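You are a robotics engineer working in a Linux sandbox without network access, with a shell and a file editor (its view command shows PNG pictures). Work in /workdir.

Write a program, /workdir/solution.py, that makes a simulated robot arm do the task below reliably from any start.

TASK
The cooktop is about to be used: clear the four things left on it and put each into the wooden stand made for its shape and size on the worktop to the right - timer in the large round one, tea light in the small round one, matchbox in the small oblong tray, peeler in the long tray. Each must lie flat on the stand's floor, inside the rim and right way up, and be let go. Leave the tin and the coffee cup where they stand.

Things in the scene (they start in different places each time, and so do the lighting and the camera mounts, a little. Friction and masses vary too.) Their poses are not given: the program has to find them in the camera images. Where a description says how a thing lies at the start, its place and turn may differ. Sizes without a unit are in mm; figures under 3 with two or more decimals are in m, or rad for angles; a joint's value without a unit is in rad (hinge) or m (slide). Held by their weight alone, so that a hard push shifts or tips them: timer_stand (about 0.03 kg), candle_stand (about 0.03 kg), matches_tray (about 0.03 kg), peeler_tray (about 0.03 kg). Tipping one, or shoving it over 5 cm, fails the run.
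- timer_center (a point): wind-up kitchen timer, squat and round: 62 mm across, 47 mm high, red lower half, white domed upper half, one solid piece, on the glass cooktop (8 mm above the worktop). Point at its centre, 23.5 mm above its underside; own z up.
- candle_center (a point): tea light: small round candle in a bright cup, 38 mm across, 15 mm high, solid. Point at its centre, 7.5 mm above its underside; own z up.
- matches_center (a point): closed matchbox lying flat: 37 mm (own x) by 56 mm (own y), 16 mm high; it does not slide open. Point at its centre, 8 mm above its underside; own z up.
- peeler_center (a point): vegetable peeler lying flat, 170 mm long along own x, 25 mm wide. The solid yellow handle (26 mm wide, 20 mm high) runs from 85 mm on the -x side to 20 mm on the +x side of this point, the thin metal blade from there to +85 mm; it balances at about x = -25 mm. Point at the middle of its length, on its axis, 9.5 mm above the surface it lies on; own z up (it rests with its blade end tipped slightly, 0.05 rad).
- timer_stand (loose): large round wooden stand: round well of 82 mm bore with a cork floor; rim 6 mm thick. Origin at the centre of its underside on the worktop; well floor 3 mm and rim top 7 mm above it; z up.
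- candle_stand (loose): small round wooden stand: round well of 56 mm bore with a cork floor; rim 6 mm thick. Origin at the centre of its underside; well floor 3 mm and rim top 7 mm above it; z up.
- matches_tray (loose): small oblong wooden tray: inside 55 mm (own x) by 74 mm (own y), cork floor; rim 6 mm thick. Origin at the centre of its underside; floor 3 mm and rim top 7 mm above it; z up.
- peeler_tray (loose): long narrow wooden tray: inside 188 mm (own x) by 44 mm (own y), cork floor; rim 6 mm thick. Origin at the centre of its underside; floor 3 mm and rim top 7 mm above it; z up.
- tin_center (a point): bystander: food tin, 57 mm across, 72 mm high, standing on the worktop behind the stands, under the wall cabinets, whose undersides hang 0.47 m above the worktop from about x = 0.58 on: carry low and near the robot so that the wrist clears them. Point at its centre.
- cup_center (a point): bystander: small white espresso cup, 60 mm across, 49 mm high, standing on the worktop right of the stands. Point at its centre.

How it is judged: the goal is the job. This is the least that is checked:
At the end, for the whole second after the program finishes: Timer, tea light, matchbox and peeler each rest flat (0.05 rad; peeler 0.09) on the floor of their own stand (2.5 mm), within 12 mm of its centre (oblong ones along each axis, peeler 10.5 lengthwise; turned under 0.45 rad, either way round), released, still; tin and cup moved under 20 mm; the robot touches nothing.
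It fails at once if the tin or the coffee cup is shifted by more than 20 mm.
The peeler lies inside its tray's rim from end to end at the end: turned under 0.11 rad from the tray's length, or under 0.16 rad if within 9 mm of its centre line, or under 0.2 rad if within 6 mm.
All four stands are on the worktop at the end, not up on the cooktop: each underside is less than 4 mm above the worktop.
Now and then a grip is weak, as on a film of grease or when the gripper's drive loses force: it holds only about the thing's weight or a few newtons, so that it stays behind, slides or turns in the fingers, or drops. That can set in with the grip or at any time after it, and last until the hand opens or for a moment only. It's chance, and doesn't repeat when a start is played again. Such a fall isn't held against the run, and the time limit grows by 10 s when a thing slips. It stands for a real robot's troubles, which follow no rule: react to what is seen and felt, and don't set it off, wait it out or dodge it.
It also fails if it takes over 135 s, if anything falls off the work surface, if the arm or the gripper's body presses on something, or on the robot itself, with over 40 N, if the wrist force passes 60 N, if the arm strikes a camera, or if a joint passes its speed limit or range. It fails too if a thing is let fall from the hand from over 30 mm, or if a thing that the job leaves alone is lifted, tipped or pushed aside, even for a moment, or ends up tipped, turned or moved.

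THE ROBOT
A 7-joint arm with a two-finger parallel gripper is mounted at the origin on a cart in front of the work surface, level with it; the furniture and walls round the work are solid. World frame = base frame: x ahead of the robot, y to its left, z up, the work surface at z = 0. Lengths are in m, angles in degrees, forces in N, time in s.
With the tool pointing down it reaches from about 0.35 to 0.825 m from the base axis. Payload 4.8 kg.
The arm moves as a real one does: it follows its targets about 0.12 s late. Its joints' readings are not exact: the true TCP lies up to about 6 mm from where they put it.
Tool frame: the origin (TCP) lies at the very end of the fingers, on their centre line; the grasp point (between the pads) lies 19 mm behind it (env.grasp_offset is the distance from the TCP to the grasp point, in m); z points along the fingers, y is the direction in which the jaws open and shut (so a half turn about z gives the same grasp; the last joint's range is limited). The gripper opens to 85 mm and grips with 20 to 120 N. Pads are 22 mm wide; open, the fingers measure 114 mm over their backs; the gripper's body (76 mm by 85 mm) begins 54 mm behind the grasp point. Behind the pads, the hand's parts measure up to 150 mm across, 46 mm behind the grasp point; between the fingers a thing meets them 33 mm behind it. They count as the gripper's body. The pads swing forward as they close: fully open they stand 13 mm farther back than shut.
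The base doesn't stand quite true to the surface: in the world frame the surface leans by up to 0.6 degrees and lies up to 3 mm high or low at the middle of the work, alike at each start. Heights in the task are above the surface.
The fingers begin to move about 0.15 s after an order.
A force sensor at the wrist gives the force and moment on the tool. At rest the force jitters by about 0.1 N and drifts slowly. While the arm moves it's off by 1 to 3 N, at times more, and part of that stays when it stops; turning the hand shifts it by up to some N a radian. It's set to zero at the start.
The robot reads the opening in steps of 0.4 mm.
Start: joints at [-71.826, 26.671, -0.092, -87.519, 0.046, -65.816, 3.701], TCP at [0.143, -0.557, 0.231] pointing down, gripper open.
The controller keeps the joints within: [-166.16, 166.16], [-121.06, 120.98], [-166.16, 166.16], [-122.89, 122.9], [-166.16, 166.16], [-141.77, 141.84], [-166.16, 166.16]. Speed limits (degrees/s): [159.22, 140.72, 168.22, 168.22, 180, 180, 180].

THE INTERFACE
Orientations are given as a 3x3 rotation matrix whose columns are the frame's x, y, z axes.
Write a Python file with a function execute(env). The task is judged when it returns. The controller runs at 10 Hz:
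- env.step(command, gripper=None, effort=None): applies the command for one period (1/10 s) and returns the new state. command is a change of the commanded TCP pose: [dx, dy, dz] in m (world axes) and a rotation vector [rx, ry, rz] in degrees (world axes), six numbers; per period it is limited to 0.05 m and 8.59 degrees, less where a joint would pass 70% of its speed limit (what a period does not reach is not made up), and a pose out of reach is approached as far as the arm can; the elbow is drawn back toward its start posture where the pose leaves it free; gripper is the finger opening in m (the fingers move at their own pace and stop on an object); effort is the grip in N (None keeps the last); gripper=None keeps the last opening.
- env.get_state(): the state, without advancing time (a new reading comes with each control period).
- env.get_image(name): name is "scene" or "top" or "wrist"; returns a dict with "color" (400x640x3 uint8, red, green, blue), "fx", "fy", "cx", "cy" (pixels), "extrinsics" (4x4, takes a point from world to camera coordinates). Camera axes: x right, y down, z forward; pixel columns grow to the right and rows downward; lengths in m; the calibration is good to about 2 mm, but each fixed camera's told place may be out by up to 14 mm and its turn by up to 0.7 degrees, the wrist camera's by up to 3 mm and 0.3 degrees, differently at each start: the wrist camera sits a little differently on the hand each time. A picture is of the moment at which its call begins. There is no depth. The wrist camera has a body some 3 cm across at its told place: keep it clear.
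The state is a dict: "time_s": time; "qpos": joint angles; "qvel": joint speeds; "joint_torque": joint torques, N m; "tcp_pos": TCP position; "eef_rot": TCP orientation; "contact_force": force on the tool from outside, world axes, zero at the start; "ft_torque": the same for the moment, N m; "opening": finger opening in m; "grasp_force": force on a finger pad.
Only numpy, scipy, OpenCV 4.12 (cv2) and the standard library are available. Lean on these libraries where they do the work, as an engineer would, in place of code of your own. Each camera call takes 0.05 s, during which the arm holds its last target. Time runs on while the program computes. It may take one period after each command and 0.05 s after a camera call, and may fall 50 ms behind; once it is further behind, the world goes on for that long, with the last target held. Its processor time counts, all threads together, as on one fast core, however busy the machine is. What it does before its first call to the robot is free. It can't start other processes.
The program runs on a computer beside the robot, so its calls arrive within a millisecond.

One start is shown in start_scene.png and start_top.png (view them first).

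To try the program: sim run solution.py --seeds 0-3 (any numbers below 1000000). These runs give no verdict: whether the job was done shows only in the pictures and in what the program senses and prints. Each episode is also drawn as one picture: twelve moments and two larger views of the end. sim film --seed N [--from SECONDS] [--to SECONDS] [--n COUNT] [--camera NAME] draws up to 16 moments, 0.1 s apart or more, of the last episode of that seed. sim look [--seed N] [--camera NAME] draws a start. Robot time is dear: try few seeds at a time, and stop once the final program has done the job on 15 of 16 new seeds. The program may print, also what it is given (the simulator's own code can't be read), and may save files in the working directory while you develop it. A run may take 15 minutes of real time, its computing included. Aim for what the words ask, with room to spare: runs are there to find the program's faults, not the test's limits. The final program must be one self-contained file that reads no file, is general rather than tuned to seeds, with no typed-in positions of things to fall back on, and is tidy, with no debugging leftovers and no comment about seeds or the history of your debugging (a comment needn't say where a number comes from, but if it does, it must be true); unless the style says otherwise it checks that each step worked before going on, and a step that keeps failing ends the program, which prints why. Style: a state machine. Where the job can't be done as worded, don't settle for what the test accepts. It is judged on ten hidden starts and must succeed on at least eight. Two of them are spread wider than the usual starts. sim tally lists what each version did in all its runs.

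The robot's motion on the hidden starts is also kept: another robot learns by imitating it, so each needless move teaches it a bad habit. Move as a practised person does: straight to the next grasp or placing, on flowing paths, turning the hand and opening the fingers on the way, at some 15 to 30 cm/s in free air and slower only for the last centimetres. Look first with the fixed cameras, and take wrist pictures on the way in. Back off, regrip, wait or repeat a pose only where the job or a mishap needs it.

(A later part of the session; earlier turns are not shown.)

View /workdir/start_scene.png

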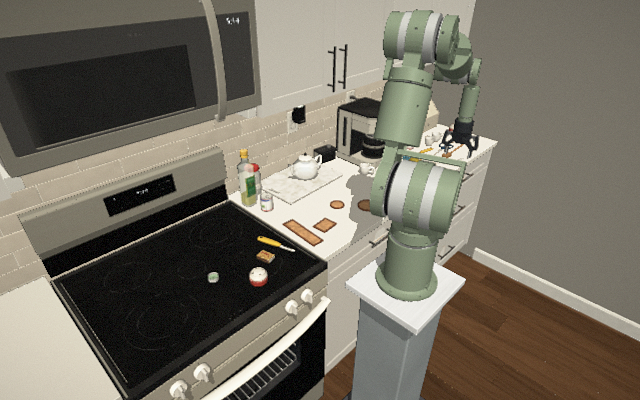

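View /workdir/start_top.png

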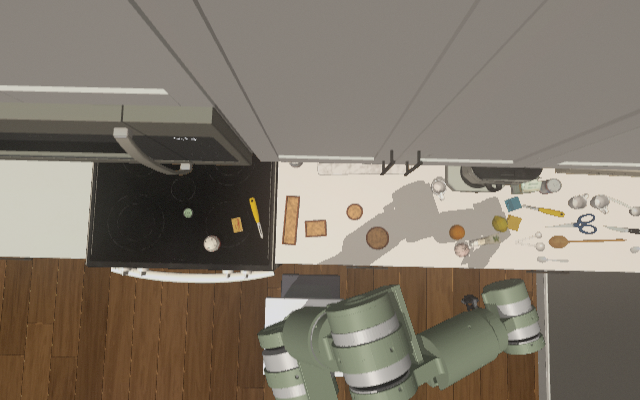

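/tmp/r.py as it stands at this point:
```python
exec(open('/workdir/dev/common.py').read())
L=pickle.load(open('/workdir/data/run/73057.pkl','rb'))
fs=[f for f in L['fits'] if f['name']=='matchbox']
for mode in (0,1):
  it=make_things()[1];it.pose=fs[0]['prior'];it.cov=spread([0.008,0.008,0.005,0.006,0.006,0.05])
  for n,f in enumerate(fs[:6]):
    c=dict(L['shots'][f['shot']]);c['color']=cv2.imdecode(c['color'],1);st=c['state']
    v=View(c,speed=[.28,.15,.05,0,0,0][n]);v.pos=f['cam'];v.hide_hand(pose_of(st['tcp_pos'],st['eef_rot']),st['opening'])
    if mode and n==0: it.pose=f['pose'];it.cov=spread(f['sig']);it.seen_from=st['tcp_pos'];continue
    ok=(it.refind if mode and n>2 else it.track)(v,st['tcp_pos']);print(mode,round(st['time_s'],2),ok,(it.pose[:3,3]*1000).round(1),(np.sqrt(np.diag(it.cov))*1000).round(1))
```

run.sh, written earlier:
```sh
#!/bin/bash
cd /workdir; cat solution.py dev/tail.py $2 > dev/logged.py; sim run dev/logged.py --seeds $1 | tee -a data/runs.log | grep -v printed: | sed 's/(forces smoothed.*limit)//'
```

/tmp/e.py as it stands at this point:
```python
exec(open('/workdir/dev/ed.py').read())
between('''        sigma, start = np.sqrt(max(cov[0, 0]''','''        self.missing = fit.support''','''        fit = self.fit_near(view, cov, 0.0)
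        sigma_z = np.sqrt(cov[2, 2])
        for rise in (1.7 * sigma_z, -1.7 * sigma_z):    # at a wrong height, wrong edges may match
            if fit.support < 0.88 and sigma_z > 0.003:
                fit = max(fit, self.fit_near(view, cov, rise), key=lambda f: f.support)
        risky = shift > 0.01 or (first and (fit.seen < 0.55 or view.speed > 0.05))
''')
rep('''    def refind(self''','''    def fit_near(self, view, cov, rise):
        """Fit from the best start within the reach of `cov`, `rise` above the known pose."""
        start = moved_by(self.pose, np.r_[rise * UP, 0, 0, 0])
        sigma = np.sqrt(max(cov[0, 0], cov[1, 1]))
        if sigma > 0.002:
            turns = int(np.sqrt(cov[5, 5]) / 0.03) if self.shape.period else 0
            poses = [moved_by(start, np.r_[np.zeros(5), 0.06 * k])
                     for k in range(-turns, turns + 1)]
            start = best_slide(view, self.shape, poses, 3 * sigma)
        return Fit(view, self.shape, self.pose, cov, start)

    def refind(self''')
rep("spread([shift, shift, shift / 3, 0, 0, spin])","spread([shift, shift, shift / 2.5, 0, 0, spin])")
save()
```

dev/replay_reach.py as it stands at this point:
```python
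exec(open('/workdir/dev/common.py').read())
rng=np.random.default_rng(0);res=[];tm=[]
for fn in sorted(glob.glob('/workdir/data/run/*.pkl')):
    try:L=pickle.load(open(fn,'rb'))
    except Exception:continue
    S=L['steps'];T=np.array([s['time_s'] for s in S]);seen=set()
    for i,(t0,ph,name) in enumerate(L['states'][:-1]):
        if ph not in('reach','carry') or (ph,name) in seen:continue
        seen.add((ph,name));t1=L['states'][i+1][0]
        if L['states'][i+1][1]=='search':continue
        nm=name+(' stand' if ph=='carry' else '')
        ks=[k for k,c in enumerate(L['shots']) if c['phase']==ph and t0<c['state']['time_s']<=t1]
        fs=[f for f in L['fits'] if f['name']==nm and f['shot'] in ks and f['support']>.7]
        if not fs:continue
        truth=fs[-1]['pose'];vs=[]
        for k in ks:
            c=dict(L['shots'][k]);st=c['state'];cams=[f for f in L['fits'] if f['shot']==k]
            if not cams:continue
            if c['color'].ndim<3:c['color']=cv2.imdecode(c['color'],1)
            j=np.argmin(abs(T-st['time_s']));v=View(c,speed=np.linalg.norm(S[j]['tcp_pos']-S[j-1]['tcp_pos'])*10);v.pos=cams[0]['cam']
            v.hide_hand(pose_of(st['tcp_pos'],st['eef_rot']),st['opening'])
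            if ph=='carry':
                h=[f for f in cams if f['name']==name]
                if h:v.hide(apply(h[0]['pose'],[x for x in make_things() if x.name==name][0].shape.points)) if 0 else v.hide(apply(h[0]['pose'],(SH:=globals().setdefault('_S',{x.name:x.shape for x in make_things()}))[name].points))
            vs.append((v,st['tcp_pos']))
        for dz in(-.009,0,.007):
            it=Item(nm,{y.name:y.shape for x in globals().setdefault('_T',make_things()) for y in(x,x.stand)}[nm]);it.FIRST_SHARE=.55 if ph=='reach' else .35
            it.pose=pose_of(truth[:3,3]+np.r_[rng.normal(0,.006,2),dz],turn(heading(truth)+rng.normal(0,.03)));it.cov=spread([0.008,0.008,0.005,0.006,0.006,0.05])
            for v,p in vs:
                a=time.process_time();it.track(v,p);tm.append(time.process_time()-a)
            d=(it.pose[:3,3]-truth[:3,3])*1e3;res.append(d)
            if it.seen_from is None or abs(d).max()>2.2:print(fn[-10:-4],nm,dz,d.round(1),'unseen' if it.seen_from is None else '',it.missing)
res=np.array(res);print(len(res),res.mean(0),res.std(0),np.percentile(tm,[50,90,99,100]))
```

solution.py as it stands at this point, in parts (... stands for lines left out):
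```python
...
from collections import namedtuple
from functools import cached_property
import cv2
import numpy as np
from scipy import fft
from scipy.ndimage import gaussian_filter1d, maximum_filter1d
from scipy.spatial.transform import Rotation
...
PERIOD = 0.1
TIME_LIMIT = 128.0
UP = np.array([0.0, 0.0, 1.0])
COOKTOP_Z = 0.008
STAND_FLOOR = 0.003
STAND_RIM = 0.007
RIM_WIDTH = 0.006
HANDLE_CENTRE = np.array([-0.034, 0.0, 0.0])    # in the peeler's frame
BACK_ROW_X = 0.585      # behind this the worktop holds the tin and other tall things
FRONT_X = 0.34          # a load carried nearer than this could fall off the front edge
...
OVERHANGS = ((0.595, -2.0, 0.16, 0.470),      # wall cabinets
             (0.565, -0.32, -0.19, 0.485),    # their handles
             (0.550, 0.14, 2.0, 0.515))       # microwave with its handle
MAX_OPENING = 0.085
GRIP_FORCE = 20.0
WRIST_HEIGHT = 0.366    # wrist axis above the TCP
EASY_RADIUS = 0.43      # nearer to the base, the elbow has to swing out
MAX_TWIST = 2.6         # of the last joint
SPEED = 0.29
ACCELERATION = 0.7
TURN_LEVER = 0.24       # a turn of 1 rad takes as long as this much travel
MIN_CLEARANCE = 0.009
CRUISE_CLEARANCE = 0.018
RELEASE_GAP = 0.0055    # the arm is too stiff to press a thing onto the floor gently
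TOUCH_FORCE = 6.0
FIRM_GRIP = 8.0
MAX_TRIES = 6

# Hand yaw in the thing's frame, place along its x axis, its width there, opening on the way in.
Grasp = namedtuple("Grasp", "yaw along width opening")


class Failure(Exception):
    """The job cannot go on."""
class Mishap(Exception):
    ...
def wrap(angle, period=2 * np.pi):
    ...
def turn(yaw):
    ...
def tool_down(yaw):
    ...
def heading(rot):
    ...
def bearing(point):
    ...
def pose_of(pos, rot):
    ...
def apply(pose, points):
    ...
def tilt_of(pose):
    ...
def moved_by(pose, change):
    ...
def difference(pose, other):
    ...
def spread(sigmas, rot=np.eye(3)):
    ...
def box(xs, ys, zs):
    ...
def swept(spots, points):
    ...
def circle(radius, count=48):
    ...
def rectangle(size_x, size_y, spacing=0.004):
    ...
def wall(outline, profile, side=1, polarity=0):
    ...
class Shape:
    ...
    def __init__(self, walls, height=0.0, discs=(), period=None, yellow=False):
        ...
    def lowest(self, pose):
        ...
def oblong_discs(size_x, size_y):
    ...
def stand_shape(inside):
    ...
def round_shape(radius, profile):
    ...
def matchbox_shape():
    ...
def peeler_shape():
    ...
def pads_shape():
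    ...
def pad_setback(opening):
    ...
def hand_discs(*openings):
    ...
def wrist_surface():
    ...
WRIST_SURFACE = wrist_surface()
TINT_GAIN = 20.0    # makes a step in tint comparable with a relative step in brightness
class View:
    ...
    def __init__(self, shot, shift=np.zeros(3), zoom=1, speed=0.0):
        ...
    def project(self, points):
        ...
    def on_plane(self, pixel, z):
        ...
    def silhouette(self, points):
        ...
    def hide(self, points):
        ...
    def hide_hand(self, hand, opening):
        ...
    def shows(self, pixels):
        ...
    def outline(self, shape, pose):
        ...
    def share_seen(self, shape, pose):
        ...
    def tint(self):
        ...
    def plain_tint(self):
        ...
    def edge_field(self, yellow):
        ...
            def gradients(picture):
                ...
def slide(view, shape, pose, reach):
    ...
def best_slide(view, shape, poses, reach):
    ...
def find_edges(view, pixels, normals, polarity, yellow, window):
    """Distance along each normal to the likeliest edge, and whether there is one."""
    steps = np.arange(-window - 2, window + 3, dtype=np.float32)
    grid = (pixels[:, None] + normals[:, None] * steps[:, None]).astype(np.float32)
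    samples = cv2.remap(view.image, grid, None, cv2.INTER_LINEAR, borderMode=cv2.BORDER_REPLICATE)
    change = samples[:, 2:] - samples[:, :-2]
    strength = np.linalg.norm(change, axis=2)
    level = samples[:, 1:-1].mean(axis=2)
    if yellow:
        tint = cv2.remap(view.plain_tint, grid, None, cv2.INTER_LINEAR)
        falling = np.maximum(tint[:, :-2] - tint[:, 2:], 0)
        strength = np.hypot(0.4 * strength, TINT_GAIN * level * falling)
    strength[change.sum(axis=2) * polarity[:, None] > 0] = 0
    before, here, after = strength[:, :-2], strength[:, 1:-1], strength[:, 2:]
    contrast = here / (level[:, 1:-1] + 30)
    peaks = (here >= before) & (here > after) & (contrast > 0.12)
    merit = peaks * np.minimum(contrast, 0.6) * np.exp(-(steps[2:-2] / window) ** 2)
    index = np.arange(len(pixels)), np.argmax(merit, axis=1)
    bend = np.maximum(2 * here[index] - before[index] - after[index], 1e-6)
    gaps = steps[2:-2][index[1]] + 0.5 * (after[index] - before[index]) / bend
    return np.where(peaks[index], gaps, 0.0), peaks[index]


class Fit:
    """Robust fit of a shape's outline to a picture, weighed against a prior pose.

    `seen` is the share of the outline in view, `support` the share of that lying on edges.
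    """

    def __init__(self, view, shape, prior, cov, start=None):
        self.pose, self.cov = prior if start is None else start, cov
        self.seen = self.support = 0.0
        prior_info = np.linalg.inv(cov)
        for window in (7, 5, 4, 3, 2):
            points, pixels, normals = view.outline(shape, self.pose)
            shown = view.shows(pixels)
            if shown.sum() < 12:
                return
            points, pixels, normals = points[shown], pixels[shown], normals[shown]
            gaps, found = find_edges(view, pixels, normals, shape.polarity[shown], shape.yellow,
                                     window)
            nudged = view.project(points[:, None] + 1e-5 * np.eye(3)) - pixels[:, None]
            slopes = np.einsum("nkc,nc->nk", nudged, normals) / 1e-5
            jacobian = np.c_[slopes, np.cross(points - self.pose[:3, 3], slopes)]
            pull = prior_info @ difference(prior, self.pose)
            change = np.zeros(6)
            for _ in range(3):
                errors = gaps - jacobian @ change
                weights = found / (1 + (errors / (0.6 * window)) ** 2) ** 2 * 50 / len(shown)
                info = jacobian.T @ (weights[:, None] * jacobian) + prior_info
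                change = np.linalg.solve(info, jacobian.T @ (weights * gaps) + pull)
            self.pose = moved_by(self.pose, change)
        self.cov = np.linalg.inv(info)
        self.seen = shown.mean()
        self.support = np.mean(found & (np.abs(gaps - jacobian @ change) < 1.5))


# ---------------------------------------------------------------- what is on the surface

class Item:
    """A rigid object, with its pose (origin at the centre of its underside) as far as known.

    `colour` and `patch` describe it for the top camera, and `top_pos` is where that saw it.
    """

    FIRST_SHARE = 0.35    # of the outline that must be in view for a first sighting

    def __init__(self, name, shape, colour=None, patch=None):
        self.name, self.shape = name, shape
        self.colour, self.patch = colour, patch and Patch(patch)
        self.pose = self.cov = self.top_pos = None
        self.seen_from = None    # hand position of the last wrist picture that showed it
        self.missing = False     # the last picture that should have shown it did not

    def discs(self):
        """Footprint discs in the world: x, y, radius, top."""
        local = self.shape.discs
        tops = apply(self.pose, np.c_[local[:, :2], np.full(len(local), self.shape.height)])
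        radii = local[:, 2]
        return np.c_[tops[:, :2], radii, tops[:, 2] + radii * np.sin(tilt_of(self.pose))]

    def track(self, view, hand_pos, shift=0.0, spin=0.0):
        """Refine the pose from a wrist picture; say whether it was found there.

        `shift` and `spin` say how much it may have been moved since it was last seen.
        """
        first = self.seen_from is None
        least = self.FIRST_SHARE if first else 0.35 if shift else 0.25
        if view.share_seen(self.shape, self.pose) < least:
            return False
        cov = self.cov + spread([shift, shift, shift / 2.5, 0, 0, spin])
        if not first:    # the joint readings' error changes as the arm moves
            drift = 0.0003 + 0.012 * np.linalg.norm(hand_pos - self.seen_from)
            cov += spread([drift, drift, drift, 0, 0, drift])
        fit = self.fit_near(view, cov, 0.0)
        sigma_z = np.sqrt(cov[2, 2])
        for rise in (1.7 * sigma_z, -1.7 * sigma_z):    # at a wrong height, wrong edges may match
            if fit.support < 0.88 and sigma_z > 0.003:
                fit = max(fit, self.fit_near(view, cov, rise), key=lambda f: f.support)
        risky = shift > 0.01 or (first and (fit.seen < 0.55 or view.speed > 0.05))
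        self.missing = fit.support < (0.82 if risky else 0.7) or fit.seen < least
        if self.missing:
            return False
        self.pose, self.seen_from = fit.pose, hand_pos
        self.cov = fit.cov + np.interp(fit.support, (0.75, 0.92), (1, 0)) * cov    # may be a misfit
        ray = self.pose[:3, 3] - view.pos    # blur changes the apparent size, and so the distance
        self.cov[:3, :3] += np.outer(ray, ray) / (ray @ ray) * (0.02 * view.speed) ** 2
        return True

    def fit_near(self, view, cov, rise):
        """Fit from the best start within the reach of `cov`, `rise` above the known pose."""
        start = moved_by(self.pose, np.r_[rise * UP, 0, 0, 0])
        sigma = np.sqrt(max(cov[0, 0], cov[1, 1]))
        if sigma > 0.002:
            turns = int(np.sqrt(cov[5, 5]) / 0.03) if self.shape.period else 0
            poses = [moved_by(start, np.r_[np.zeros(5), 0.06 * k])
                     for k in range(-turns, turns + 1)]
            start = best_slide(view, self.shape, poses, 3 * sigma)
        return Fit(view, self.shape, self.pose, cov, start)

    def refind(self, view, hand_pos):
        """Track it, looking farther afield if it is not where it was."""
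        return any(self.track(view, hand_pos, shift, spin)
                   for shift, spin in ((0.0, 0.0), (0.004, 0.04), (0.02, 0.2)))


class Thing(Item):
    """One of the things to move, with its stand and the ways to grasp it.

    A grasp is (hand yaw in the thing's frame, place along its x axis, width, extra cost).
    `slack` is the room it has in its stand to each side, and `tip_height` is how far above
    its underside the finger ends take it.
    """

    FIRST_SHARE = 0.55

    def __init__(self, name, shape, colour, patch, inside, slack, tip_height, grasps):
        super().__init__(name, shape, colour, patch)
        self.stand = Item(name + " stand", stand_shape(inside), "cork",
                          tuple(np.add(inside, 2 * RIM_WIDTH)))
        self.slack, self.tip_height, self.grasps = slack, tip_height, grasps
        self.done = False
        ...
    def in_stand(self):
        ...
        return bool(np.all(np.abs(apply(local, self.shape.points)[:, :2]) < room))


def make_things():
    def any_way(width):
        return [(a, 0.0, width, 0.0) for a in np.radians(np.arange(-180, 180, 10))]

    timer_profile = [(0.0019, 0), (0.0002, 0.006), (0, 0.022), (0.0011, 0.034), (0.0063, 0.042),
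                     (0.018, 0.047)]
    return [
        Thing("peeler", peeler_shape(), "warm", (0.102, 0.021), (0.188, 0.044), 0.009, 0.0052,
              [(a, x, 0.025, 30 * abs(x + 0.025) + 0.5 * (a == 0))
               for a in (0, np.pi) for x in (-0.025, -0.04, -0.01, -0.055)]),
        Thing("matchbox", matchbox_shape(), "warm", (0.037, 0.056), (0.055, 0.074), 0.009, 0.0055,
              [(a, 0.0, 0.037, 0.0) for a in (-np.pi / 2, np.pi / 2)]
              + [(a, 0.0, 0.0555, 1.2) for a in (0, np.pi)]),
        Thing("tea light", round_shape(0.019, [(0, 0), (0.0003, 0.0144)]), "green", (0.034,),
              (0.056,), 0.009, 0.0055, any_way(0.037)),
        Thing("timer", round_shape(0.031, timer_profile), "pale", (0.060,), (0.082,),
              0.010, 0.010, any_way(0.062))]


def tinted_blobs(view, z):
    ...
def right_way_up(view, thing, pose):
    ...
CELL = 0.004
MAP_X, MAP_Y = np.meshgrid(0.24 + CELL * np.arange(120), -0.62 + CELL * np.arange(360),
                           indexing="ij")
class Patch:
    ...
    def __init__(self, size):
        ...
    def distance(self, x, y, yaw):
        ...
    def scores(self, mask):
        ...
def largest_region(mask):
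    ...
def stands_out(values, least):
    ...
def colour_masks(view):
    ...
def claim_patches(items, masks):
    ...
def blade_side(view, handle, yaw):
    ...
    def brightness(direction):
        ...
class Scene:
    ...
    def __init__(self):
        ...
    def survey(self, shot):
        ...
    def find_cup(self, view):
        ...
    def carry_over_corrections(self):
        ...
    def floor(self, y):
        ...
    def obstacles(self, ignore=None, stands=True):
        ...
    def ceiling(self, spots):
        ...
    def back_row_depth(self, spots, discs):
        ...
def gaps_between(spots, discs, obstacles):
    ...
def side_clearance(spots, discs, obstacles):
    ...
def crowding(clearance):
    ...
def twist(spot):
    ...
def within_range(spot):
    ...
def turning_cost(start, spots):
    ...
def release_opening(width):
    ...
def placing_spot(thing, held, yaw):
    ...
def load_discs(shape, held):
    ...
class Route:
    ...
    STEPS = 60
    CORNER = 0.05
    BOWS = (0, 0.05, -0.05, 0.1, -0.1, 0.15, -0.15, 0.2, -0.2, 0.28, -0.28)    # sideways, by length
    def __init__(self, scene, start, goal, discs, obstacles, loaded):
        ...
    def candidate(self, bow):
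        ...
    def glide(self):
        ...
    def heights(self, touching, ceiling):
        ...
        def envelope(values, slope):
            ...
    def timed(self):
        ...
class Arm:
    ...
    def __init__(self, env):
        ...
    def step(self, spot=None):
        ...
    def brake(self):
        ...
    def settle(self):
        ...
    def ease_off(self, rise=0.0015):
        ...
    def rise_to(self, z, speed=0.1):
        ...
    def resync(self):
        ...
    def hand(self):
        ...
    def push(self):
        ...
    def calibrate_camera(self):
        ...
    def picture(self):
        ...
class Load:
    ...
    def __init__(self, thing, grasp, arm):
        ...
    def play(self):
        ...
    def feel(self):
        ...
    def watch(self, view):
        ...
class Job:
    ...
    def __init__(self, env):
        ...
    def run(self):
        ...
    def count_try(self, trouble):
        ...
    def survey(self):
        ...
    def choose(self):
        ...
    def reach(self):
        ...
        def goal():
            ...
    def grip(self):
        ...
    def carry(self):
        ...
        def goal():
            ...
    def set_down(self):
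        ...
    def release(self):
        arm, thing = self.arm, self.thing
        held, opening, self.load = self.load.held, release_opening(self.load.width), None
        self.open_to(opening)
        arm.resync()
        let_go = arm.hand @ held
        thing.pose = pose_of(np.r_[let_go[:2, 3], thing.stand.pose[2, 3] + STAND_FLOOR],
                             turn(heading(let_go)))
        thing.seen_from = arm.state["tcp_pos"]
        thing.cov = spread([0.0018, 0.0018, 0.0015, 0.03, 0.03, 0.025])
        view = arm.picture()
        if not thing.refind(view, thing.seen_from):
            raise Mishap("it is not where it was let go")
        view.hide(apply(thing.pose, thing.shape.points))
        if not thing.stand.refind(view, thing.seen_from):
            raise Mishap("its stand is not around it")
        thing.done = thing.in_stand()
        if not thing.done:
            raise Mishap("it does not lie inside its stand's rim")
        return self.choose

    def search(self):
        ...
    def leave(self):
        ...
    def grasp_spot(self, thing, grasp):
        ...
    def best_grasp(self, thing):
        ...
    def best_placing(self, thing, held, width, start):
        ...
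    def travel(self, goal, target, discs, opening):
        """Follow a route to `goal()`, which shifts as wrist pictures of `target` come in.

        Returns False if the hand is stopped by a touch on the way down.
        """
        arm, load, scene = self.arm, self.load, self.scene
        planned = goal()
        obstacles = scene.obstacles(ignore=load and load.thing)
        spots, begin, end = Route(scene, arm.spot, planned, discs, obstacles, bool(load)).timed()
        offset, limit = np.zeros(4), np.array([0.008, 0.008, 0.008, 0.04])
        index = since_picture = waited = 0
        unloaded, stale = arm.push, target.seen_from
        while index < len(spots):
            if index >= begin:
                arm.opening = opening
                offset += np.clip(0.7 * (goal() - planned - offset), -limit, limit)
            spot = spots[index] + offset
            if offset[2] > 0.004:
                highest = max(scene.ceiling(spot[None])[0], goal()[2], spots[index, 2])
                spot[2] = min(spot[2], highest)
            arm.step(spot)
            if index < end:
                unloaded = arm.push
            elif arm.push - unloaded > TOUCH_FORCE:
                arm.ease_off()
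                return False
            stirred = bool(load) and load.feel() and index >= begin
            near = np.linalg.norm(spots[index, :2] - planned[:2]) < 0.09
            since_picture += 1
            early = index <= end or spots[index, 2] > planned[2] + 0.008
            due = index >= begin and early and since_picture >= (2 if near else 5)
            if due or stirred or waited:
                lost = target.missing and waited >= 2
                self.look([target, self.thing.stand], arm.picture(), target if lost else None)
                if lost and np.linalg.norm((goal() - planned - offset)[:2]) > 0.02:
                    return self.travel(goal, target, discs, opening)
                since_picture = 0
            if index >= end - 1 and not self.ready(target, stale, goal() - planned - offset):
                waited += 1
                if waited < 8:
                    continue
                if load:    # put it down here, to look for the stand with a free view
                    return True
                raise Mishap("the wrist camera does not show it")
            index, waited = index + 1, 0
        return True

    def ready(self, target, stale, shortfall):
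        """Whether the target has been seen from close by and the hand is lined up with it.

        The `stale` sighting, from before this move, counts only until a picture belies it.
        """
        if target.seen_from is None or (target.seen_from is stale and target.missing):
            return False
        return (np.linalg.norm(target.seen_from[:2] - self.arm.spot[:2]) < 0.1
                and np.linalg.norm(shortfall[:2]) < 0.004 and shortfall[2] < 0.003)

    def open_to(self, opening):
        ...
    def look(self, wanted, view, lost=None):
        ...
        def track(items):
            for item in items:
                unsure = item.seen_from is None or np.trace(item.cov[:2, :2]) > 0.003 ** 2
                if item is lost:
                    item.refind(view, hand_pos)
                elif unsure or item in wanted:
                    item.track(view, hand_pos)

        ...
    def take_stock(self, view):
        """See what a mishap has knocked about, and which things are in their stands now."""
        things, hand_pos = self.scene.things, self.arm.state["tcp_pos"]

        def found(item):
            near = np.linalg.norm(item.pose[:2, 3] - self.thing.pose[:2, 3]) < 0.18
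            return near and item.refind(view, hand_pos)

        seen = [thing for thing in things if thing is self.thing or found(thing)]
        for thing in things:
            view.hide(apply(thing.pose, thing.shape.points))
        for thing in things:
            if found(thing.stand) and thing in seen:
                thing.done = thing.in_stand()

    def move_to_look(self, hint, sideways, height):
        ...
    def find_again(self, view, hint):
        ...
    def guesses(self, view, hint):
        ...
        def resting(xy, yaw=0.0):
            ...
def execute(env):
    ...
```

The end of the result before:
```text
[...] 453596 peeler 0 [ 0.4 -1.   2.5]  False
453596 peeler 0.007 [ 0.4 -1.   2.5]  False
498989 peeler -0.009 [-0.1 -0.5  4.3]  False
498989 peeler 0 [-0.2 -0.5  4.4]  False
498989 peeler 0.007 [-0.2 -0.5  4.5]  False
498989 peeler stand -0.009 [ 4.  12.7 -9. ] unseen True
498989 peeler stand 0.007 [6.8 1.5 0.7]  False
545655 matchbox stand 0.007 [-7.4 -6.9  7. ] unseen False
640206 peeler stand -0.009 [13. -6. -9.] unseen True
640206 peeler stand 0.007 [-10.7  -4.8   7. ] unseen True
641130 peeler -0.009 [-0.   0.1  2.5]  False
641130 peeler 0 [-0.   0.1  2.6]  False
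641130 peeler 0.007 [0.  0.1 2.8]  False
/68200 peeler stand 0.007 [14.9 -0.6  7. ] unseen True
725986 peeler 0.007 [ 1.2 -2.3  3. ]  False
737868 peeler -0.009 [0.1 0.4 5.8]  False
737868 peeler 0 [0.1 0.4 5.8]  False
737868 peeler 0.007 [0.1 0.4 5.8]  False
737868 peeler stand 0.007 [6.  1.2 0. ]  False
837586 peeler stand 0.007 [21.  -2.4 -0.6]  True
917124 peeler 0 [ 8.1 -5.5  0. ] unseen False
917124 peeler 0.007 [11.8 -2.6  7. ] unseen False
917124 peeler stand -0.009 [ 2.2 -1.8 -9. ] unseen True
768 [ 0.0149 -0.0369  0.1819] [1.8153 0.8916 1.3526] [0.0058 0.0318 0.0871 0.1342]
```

```bash
cd /workdir && cat > /tmp/e.py <<'EOF'
exec(open('/workdir/dev/ed.py').read())
between('''        fit = self.fit_near(view, cov, 0.0)''','''        risky =''','''        fit = self.best_fit(view, cov)
''')
between('''    def fit_near(self''','''    def refind(self''','''    def best_fit(self, view, cov):
        """Fit from the best start among the places, turns and heights that `cov` allows."""
        sigmas, start = np.sqrt(np.diag(cov)), self.pose
        reach = 3 * sigmas[:2].max()
        if reach > 0.006:
            turns = int(sigmas[5] / 0.03) if self.shape.period else 0
            poses = [moved_by(start, np.r_[np.zeros(5), 0.06 * k])
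                     for k in range(-turns, turns + 1)]
            start = best_slide(view, self.shape, poses, reach)
        fits = [Fit(view, self.shape, self.pose, cov, start)]
        for rise in (1.7, -1.7):    # from a wrong height, the wrong edges may match
            if sigmas[2] > 0.003 and 0.4 < max(fit.support for fit in fits) < 0.88:
                other = moved_by(start, np.r_[rise * sigmas[2] * UP, 0, 0, 0])
                other = slide(view, self.shape, other, min(reach, 0.015))[1]
                fits.append(Fit(view, self.shape, self.pose, cov, other))
        return max(fits, key=lambda fit: fit.support)

''')
save()
t=open('/workdir/dev/replay_reach.py').read()
t=t.replace("            for v,p in vs:","            e0=(it.pose[:3,3]-truth[:3,3])*1e3\n            for v,p in vs:").replace("if it.seen_from is None or abs(d).max()>2.2:print(","if it.seen_from is not None and (abs(d[:2]).max()>2.2 or abs(d[2])>6):print('e0',e0.round(1),'sig',(np.sqrt(np.diag(it.cov))[:3]*1e3).round(1),")
open('/workdir/dev/replay_reach.py','w').write(t)
EOF
python3 /tmp/e.py; python3 /tmp/r.py; python3 dev/replay_reach.py
```

```text
0 12.45 True [503.  386.4  12.7] [1.9 2.5 4.8 5.7 5.8 7.5]
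0 12.7 True [503.6 388.   13.2] [1.2 0.5 2.9 5.4 5.5 5.1]
0 12.95 True [501.9 387.8   6.5] [1.  0.6 2.  6.  6.  4.8]
0 13.1 True [502.3 387.6   7.3] [0.9 0.6 1.8 7.6 7.5 5.5]
0 13.25 True [502.2 387.6   7.1] [ 1.   0.7  1.8 10.2 10.1  6.7]
0 13.4 True [502.1 387.5   7. ] [ 1.1  0.8  1.9 13.5 13.2  8. ]
1 12.7 False [497.1 401.7 -11.1] [0.4 0.8 1.3 6.  5.8 8.8]
1 12.95 False [497.1 401.7 -11.1] [0.4 0.8 1.3 6.  5.8 8.8]
1 13.1 False [497.1 401.7 -11.1] [0.4 0.8 1.3 6.  5.8 8.8]
1 13.25 False [497.1 401.7 -11.1] [0.4 0.8 1.3 6.  5.8 8.8]
1 13.4 False [497.1 401.7 -11.1] [0.4 0.8 1.3 6.  5.8 8.8]
e0 [ -2.1 -12.2   0. ] sig [1.6 0.9 4.9] 315283 matchbox 0 [-1.2 -4.1 -1.8]  True
e0 [5.  3.3 7. ] sig [2.5 2.1 3.8] 315283 matchbox 0.007 [ 4.6 -6.   9.8]  False
e0 [1.8 6.9 7. ] sig [1.5 0.2 1.2] 370149 peeler stand 0.007 [13.1 -0.2  0.3]  False
e0 [  2.4 -10.5  -9. ] sig [1.2 1.  1.3] 388025 peeler stand -0.009 [-18.2  -1.1  -0. ]  False
e0 [1.7 1.1 7. ] sig [2.2 1.9 2. ] 498989 peeler stand 0.007 [6.8 1.5 0.7]  False
e0 [0.9 1.7 7. ] sig [3.9 4.1 3.3] 725986 peeler 0.007 [ 1.2 -2.3  3. ]  False
e0 [5.1 6.  7. ] sig [1.  0.4 1.3] 737868 peeler stand 0.007 [6.  1.2 0. ]  False
768 [-0.0256 -0.0162  0.1815] [1.5234 0.8262 1.2009] [0.0056 0.0286 0.0627 0.1004]
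```

```bash
cd /workdir && python3 - <<'EOF'
t=open('/workdir/dev/replay_reach.py').read()
t=t.replace("a=time.process_time();it.track(v,p);tm.append(time.process_time()-a)","""ok=it.track(v,p);tm.append(0)
                if (fn[-10:-4],nm,dz) in(('370149','peeler stand',.007),('388025','peeler stand',-.009),('737868','peeler stand',.007)):
                    print(fn[-10:-4],ok,round(v.speed,2),((it.pose[:3,3]-truth[:3,3])*1e3).round(1),(np.sqrt(np.diag(it.cov))[:3]*1e3).round(1),v.share_seen(it.shape,it.pose).round(2))
                    if ok:IM.append(draw(v,it.shape,it.pose,1))""").replace("rng=np","IM=[];rng=np")+"\nsheet(IM[:12],3)"
open('/tmp/rr.py','w').write(t)
EOF
python3 /tmp/rr.py | grep -v ^e0
```

View /workdir/pics/a.png

```text
370149 False 0.22 [1.8 6.9 7. ] [8. 8. 5.] 0.0
370149 False 0.29 [1.8 6.9 7. ] [8. 8. 5.] 0.0
370149 False 0.28 [1.8 6.9 7. ] [8. 8. 5.] 0.0
370149 False 0.29 [1.8 6.9 7. ] [8. 8. 5.] 0.0
370149 False 0.29 [1.8 6.9 7. ] [8. 8. 5.] 0.0
370149 False 0.28 [1.8 6.9 7. ] [8. 8. 5.] 0.26
370149 False 0.18 [1.8 6.9 7. ] [8. 8. 5.] 0.47
370149 False 0.11 [1.8 6.9 7. ] [8. 8. 5.] 0.3
370149 True 0.05 [13.1 -0.2  0.3] [1.5 0.2 1.2] 0.4
388025 False 0.24 [  2.4 -10.5  -9. ] [8. 8. 5.] 0.0
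388025 False 0.29 [  2.4 -10.5  -9. ] [8. 8. 5.] 0.0
388025 False 0.3 [  2.4 -10.5  -9. ] [8. 8. 5.] 0.0
388025 False 0.29 [  2.4 -10.5  -9. ] [8. 8. 5.] 0.0
388025 False 0.28 [  2.4 -10.5  -9. ] [8. 8. 5.] 0.44
388025 False 0.19 [  2.4 -10.5  -9. ] [8. 8. 5.] 0.48
388025 False 0.08 [  2.4 -10.5  -9. ] [8. 8. 5.] 0.27
388025 True 0.14 [-18.2  -1.   -0.3] [3.1 2.9 3.2] 0.45
388025 True 0.0 [-18.2  -1.1  -0. ] [1.2 1.  1.3] 0.45
737868 False 0.18 [5.1 6.  7. ] [8. 8. 5.] 0.0
737868 False 0.25 [5.1 6.  7. ] [8. 8. 5.] 0.39
737868 True 0.19 [6.3 1.  0.3] [1.6 1.6 3.5] 0.39
737868 True 0.1 [6.1 1.2 0.3] [1.1 0.7 2.1] 0.38
737868 True 0.06 [6.  1.2 0. ] [1.  0.4 1.3] 0.41
768 [-0.0256 -0.0162  0.1815] [1.5234 0.8262 1.2009] [0. 0. 0. 0.]
```

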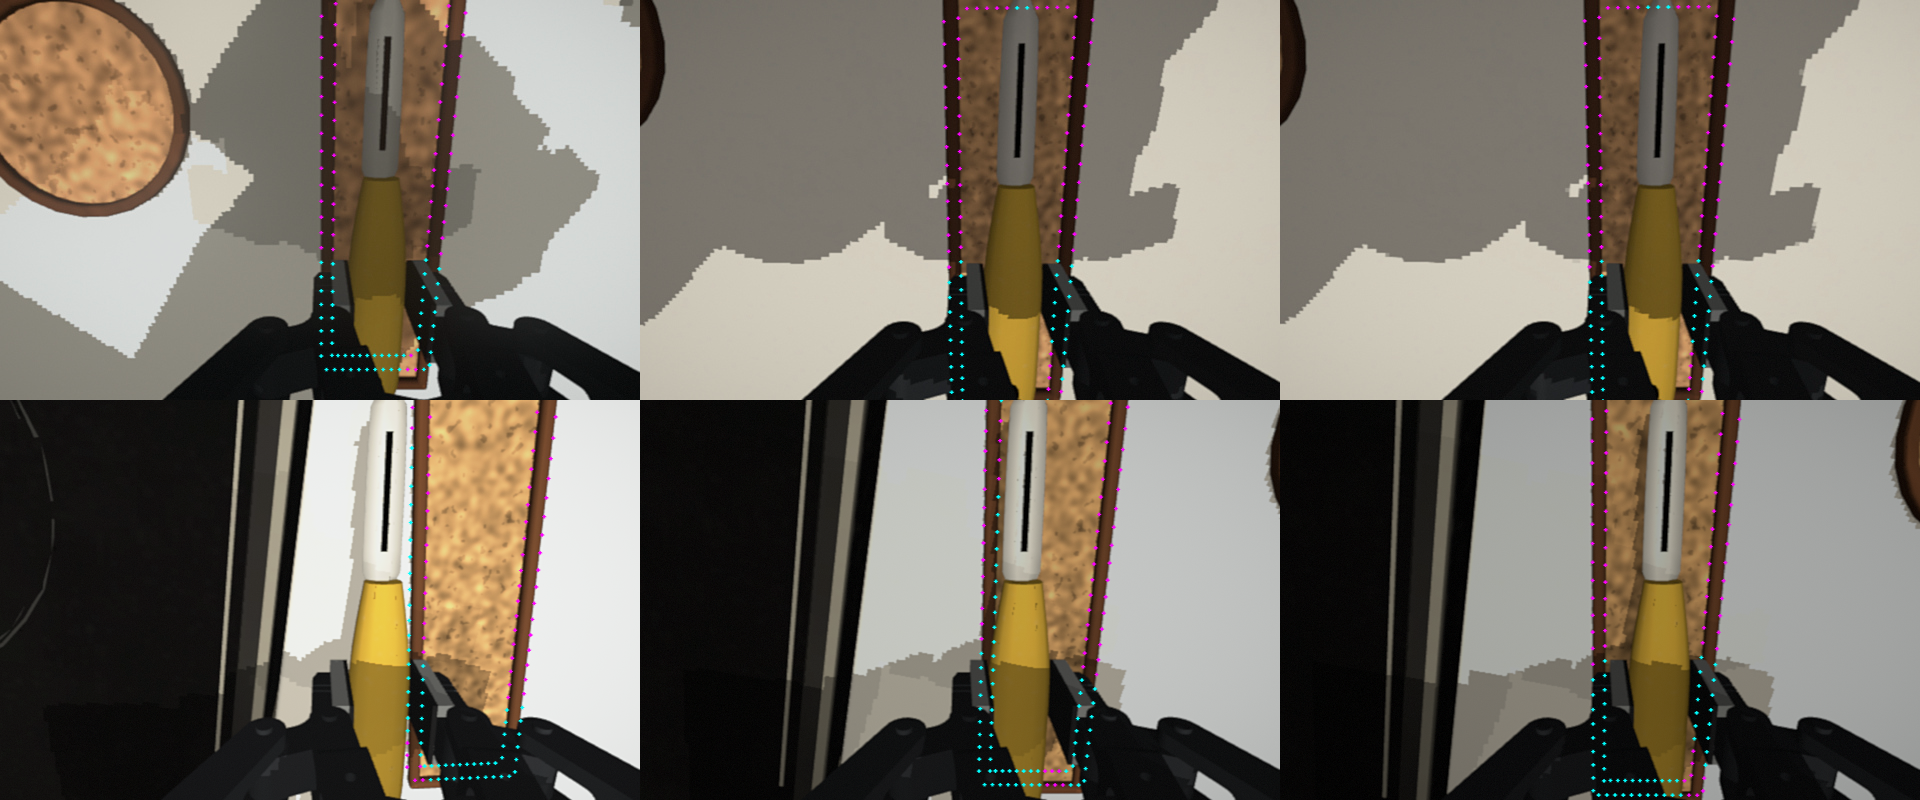

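```bash
cd /workdir && cat > /tmp/e.py <<'EOF'
exec(open('/workdir/dev/ed.py').read())
rep('''        self.support = np.mean(found & (np.abs(gaps - jacobian @ change) < 1.5))
''','''        matched = found & (np.abs(gaps - jacobian @ change) < 1.5)
        self.support = matched.mean()
        facing = slopes[matched, :2] / np.linalg.norm(slopes[matched, :2], axis=1)[:, None]
        counts, directions = np.linalg.eigh(facing.T @ facing)
        self.anchors, self.loosest = counts[0], np.append(directions[:, 0], 0.0)
''')
rep('''that lying on edges.
''','''that lying on edges.
    `loosest` is the level direction that the fewest edge points fix, `anchors` their number.
''')
rep('''        self.seen = self.support = 0.0
''','''        self.seen = self.support = self.anchors = 0.0
        self.loosest = np.zeros(3)
''')
rep('''    FIRST_SHARE = 0.35    # of the outline that must be in view for a first sighting
''','''    FIRST_SHARE = 0.35    # of the outline that must be in view for a first sighting
    ANCHORS = 12          # fewer edge points than this may be specks of cork
''')
rep('''    FIRST_SHARE = 0.55
''','''    FIRST_SHARE = 0.55
    ANCHORS = 0
''')
between('''        self.pose, self.seen_from = fit.pose, hand_pos
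        self.cov = fit.cov + np''','''    def best_fit''','''        fit.cov += np.interp(fit.support, (0.75, 0.92), (1, 0)) * cov    # it may be a misfit
        ray = fit.pose[:3, 3] - view.pos    # blur changes the apparent size, and so the distance
        fit.cov[:3, :3] += np.outer(ray, ray) / (ray @ ray) * (0.02 * view.speed) ** 2
        along = np.outer(fit.loosest, fit.loosest)
        variance = np.sum(along * cov[:3, :3])
        if fit.anchors < self.ANCHORS and variance > SURE ** 2:    # a tray's ends are out of view
            fit.pose[:3, 3] -= along @ (fit.pose[:3, 3] - self.pose[:3, 3])
            fit.cov[:3, :3] += variance * along
        self.pose, self.cov, self.seen_from = fit.pose, fit.cov, hand_pos
        return True

''')
rep('''    def track(self, view, hand_pos, shift''','''    @property
    def unsure(self):
        return self.seen_from is None or np.trace(self.cov[:2, :2]) > SURE ** 2

    def track(self, view, hand_pos, shift''')
rep('''                unsure = item.seen_from is None or np.trace(item.cov[:2, :2]) > 0.003 ** 2
''','')
rep("elif unsure or item in wanted","elif item.unsure or item in wanted")
rep('''MAX_TRIES = 6
''','''SURE = 0.0035           # standard deviation of a place that is known well enough
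MAX_TRIES = 6
''')
rep('''        if not thing.stand.refind(view, thing.seen_from):
            raise Mishap("its stand is not around it")''','''        if not thing.stand.refind(view, thing.seen_from) or thing.stand.unsure:
            raise Mishap("its stand is not seen well enough from here")''')
rep('''            if found(thing.stand) and thing in seen:
                thing.done = thing.in_stand()''','''            if found(thing.stand) and not thing.stand.unsure and thing in seen:
                thing.done = thing.in_stand()''')
rep("+ 0.5 * (a == 0))","+ 1.5 * (a == 0))")
rep('''    timer_profile = [''','''    # With the peeler's blade toward the camera (yaw 0) the ends of its tray are hard to see.
    peeler_grasps = [(a, x, 0.025, 30 * abs(x + 0.025) + 1.5 * (a == 0))
                     for a in (0, np.pi) for x in (-0.025, -0.04, -0.01, -0.055)]
    timer_profile = [''')
rep('''              [(a, x, 0.025, 30 * abs(x + 0.025) + 1.5 * (a == 0))
               for a in (0, np.pi) for x in (-0.025, -0.04, -0.01, -0.055)]),''','''              peeler_grasps),''')
save()
t=open('/workdir/dev/replay_reach.py').read()
t=t.replace("it.FIRST_SHARE=.55 if ph=='reach' else .35","it.FIRST_SHARE,it.ANCHORS=(.55,0) if ph=='reach' else (.35,12)").replace("res.append(d)","res.append(d);SG.append((ph=='reach',np.sqrt(it.cov[2,2])*1e3,it.unsure,nm=='peeler stand')) if dz==0 and it.seen_from is not None else 0").replace("rng=np","SG=[];rng=np")
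t+="SG=np.array(SG,float)\nfor r in(1,0):print(np.percentile(SG[SG[:,0]==r,1],[50,75,90,95,100]).round(1),SG[SG[:,0]==r,2].sum(),SG[SG[:,0]==r,3].sum())\n"
open('/workdir/dev/replay_reach.py','w').write(t)
EOF
python3 /tmp/e.py; python3 dev/replay_reach.py; awk 'length>100{print FILENAME":"NR": "$0}' solution.py
```

```text
e0 [-1.2 -6.3 -9. ] sig [8.3 1.3 2.1] 241818 peeler stand -0.009 [-14.3   2.   -0.1]  False
e0 [-2.9  8.3  7. ] sig [11.6  1.6  1.5] 241818 peeler stand 0.007 [-3.9  0.6  0.2]  False
e0 [-5.1 -1.1  0. ] sig [12.6  1.4  2.1] 295546 peeler stand 0 [-5.   0.5 -0.1]  False
e0 [ -2.1 -12.2   0. ] sig [1.6 0.9 4.9] 315283 matchbox 0 [-1.2 -4.1 -1.8]  True
e0 [5.  3.3 7. ] sig [2.5 2.1 3.8] 315283 matchbox 0.007 [ 4.6 -6.   9.8]  False
e0 [3.  3.5 0. ] sig [12.8  0.4  1.2] 370149 peeler stand 0 [ 3.  -0.1  0.1]  False
e0 [-3.2  8.3  7. ] sig [8.2 0.5 0.6] 388025 peeler stand 0.007 [-2.8 -0.1  0.1]  False
e0 [-6.2 -3.7 -9. ] sig [8.7 0.5 1.3] 452352 peeler stand -0.009 [-6.4 -0.3 -0.2]  False
e0 [4.  1.9 7. ] sig [12.9  0.7  1.3] 452352 peeler stand 0.007 [ 4.1  0.2 -0.1]  False
e0 [6.7 1.3 0. ] sig [8.1 0.8 1.3] 453596 peeler stand 0 [ 6.5 -0.6  0.2]  False
e0 [-5.6  6.8  7. ] sig [8.1 0.8 1.3] 453596 peeler stand 0.007 [-6.2  0.6  0.1]  False
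e0 [-4.5 -1.2  7. ] sig [12.   1.8  1.4] 641130 peeler stand 0.007 [-4.2  0.7  0.1]  False
e0 [0.9 1.7 7. ] sig [3.9 4.1 3.3] 725986 peeler 0.007 [ 1.2 -2.3  3. ]  False
e0 [ -7.8 -13.    0. ] sig [8.7 1.7 1.5] 737868 peeler stand 0 [-10.   -1.9  -0. ]  False
e0 [5.1 6.  7. ] sig [8.3 1.6 1.3] 737868 peeler stand 0.007 [ 6.   1.2 -0. ]  False
e0 [-5.5  2.2 -9. ] sig [10.1  1.4  2. ] 774403 peeler stand -0.009 [-5.1 -0.7 -0.1]  False
e0 [-3.  -5.1  0. ] sig [9.9 1.4 2. ] 774403 peeler stand 0 [-3.6 -0.5 -0. ]  False
e0 [-10.1  -0.7   7. ] sig [9.7 1.4 2. ] 774403 peeler stand 0.007 [-10.   -1.3  -0. ]  False
768 [-0.1047 -0.0175  0.182 ] [1.5741 0.8333 1.201 ] [0.0055 0.0272 0.0522 0.1032]
[2.3 2.6 2.9 3.1 4.9] 1.0 0.0
[1.6 2.  2.3 2.7 4.2] 12.0 28.0
```

```bash
cd /workdir && cat > /tmp/e.py <<'EOF'
exec(open('/workdir/dev/ed.py').read())
rep('''            if index >= end - 1 and not self.ready(target, stale, goal() - planned - offset):
''','''            ready = (self.lined_up(target, stale, goal() - planned - offset)
                     and (early or target.cov[2, 2] < SURE ** 2))
            if index >= end - 1 and not ready:
''')
rep("def ready(self","def lined_up(self")
save()
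EOF
python3 /tmp/e.py; dev/run.sh 105,108,109,110 | cut -c1-300
```

```text
seed 105: ran (35.1 s, 0.05 s of it while the program computed)
  peaks : {'wrist_N': 14.91, 'joint_speed': 0.39}
        8.9 tea light off   0.4  -3.9   3.5 yaw  -0.0 tilt 0.010 w 36.4 ['dz 7.8 F -0.6'] 
       18.1 matchbox  off   1.7   0.3   1.7 yaw   1.8 tilt 0.036 w 37.9 ['dz 7.2 F -0.3'] 
       25.3 peeler    off   0.1  -0.7   3.5 yaw   0.2 tilt 0.010 w 24.2 ['dz 4.9 F -0.7'] 
       32.9 timer     off   2.4  -2.5   4.0 yaw  -0.0 tilt 0.009 w 61.0 ['dz 8.4 F -1.2'] 
    33.6 s: all four things are in their stands
      waits []
      log 73057 [(13.6, 'grip', 14), (29.6, 'grip', 14)]
seed 108: ran (30.1 s)
  peaks : {'wrist_N': 22.65, 'joint_speed': 0.39}
        8.4 tea light off   4.5   0.1   6.6 yaw  -0.0 tilt 0.006 w 36.4 ['dz 7.4 F -0.6'] 
       14.8 peeler    off   2.2   2.2   3.8 yaw  -0.2 tilt 0.009 w 24.2 ['dz 7.5 F -1.0'] 
       21.6 matchbox  off   1.4   3.6   2.1 yaw  -0.5 tilt 0.022 w 37.9 ['dz 8.4 F -0.3'] 
       27.9 timer     off  -1.9  -1.7   3.4 yaw  -0.0 tilt 0.009 w 61.8 ['dz 6.3 F -1.9'] 
    28.7 s: all four things are in their stands
      waits []
      log 570074 [(25.1, 'grip', 22)]
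seed 109: ran (41.03 s, 0.23 s of it while the program computed)
  peaks : {'wrist_N': 8.87, 'joint_speed': 0.23}
        7.8 tea light off  -2.0  -1.3   4.3 yaw  -0.0 tilt 0.014 w 36.4 ['dz 5.3 F -0.5'] 
       15.8 matchbox  off   0.5  -1.9   2.8 yaw  -1.1 tilt 0.062 w 37.9 ['dz 8.7 F -0.2'] 
    24.9 s, peeler: its stand is not seen well enough from here
    27.8 s, peeler: the wrist camera does not show it
    30.6 s, peeler: the wrist camera does not show it
    33.6 s, peeler: the wrist camera does not show it
    36.6 s, peeler: the wrist camera does not show it
    39.5 s, peeler: the wrist camera does not show it
    Stopped: 6 tries at the peeler went wrong, the last: the wrist camera does not show it
      waits [(26.9, 'reach'), (27.0, 'reach'), (27.1, 'reach'), (27.3, 'reach'), (27.4, 'reach'), (27.6, 'reach'), (27.8, 'reach'), (29.7, 'reach'), (29.9, 'reach'), (30.0, 'reach'), (30.1, 'reach'), (30.3, 'reach'), (30.4, 'reach'), (30.6, 'reach'), (32.7, 'reach'), (32.9, 'reach'), (33.0, 'reach')
      log 765601 []
seed 110: ran (31.75 s, 0.05 s of it while the program computed)
  peaks : {'wrist_N': 34.39, 'joint_speed': 0.32}
        8.3 peeler    off  -3.2  -2.7   4.3 yaw  -0.3 tilt 0.008 w 24.2 ['dz 6.1 F -0.8'] 
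       16.0 tea light off   3.9  -3.1   5.4 yaw  -0.0 tilt 0.029 w 36.4 ['dz 8.2 F -0.1'] 
       24.1 matchbox  off  -4.8  -1.0   4.4 yaw  -0.6 tilt 0.043 w 54.7 ['dz 4.0 F 30.8'] 
       29.6 timer     off   2.9  -2.6   3.9 yaw  -0.0 tilt 0.009 w 61.4 ['dz 6.7 F -0.8'] 
    30.3 s: all four things are in their stands
      waits []
      log 690256 [(23.8, 'set_down', 32), (27.1, 'grip', 25)]
seed 105 drawn, picture: /workdir/pics/film_87_105.png
seed 108 drawn, picture: /workdir/pics/film_87_108.png
seed 109 drawn, picture: /workdir/pics/film_87_109.png
seed 110 drawn, picture: /workdir/pics/film_87_110.png
4 run
```

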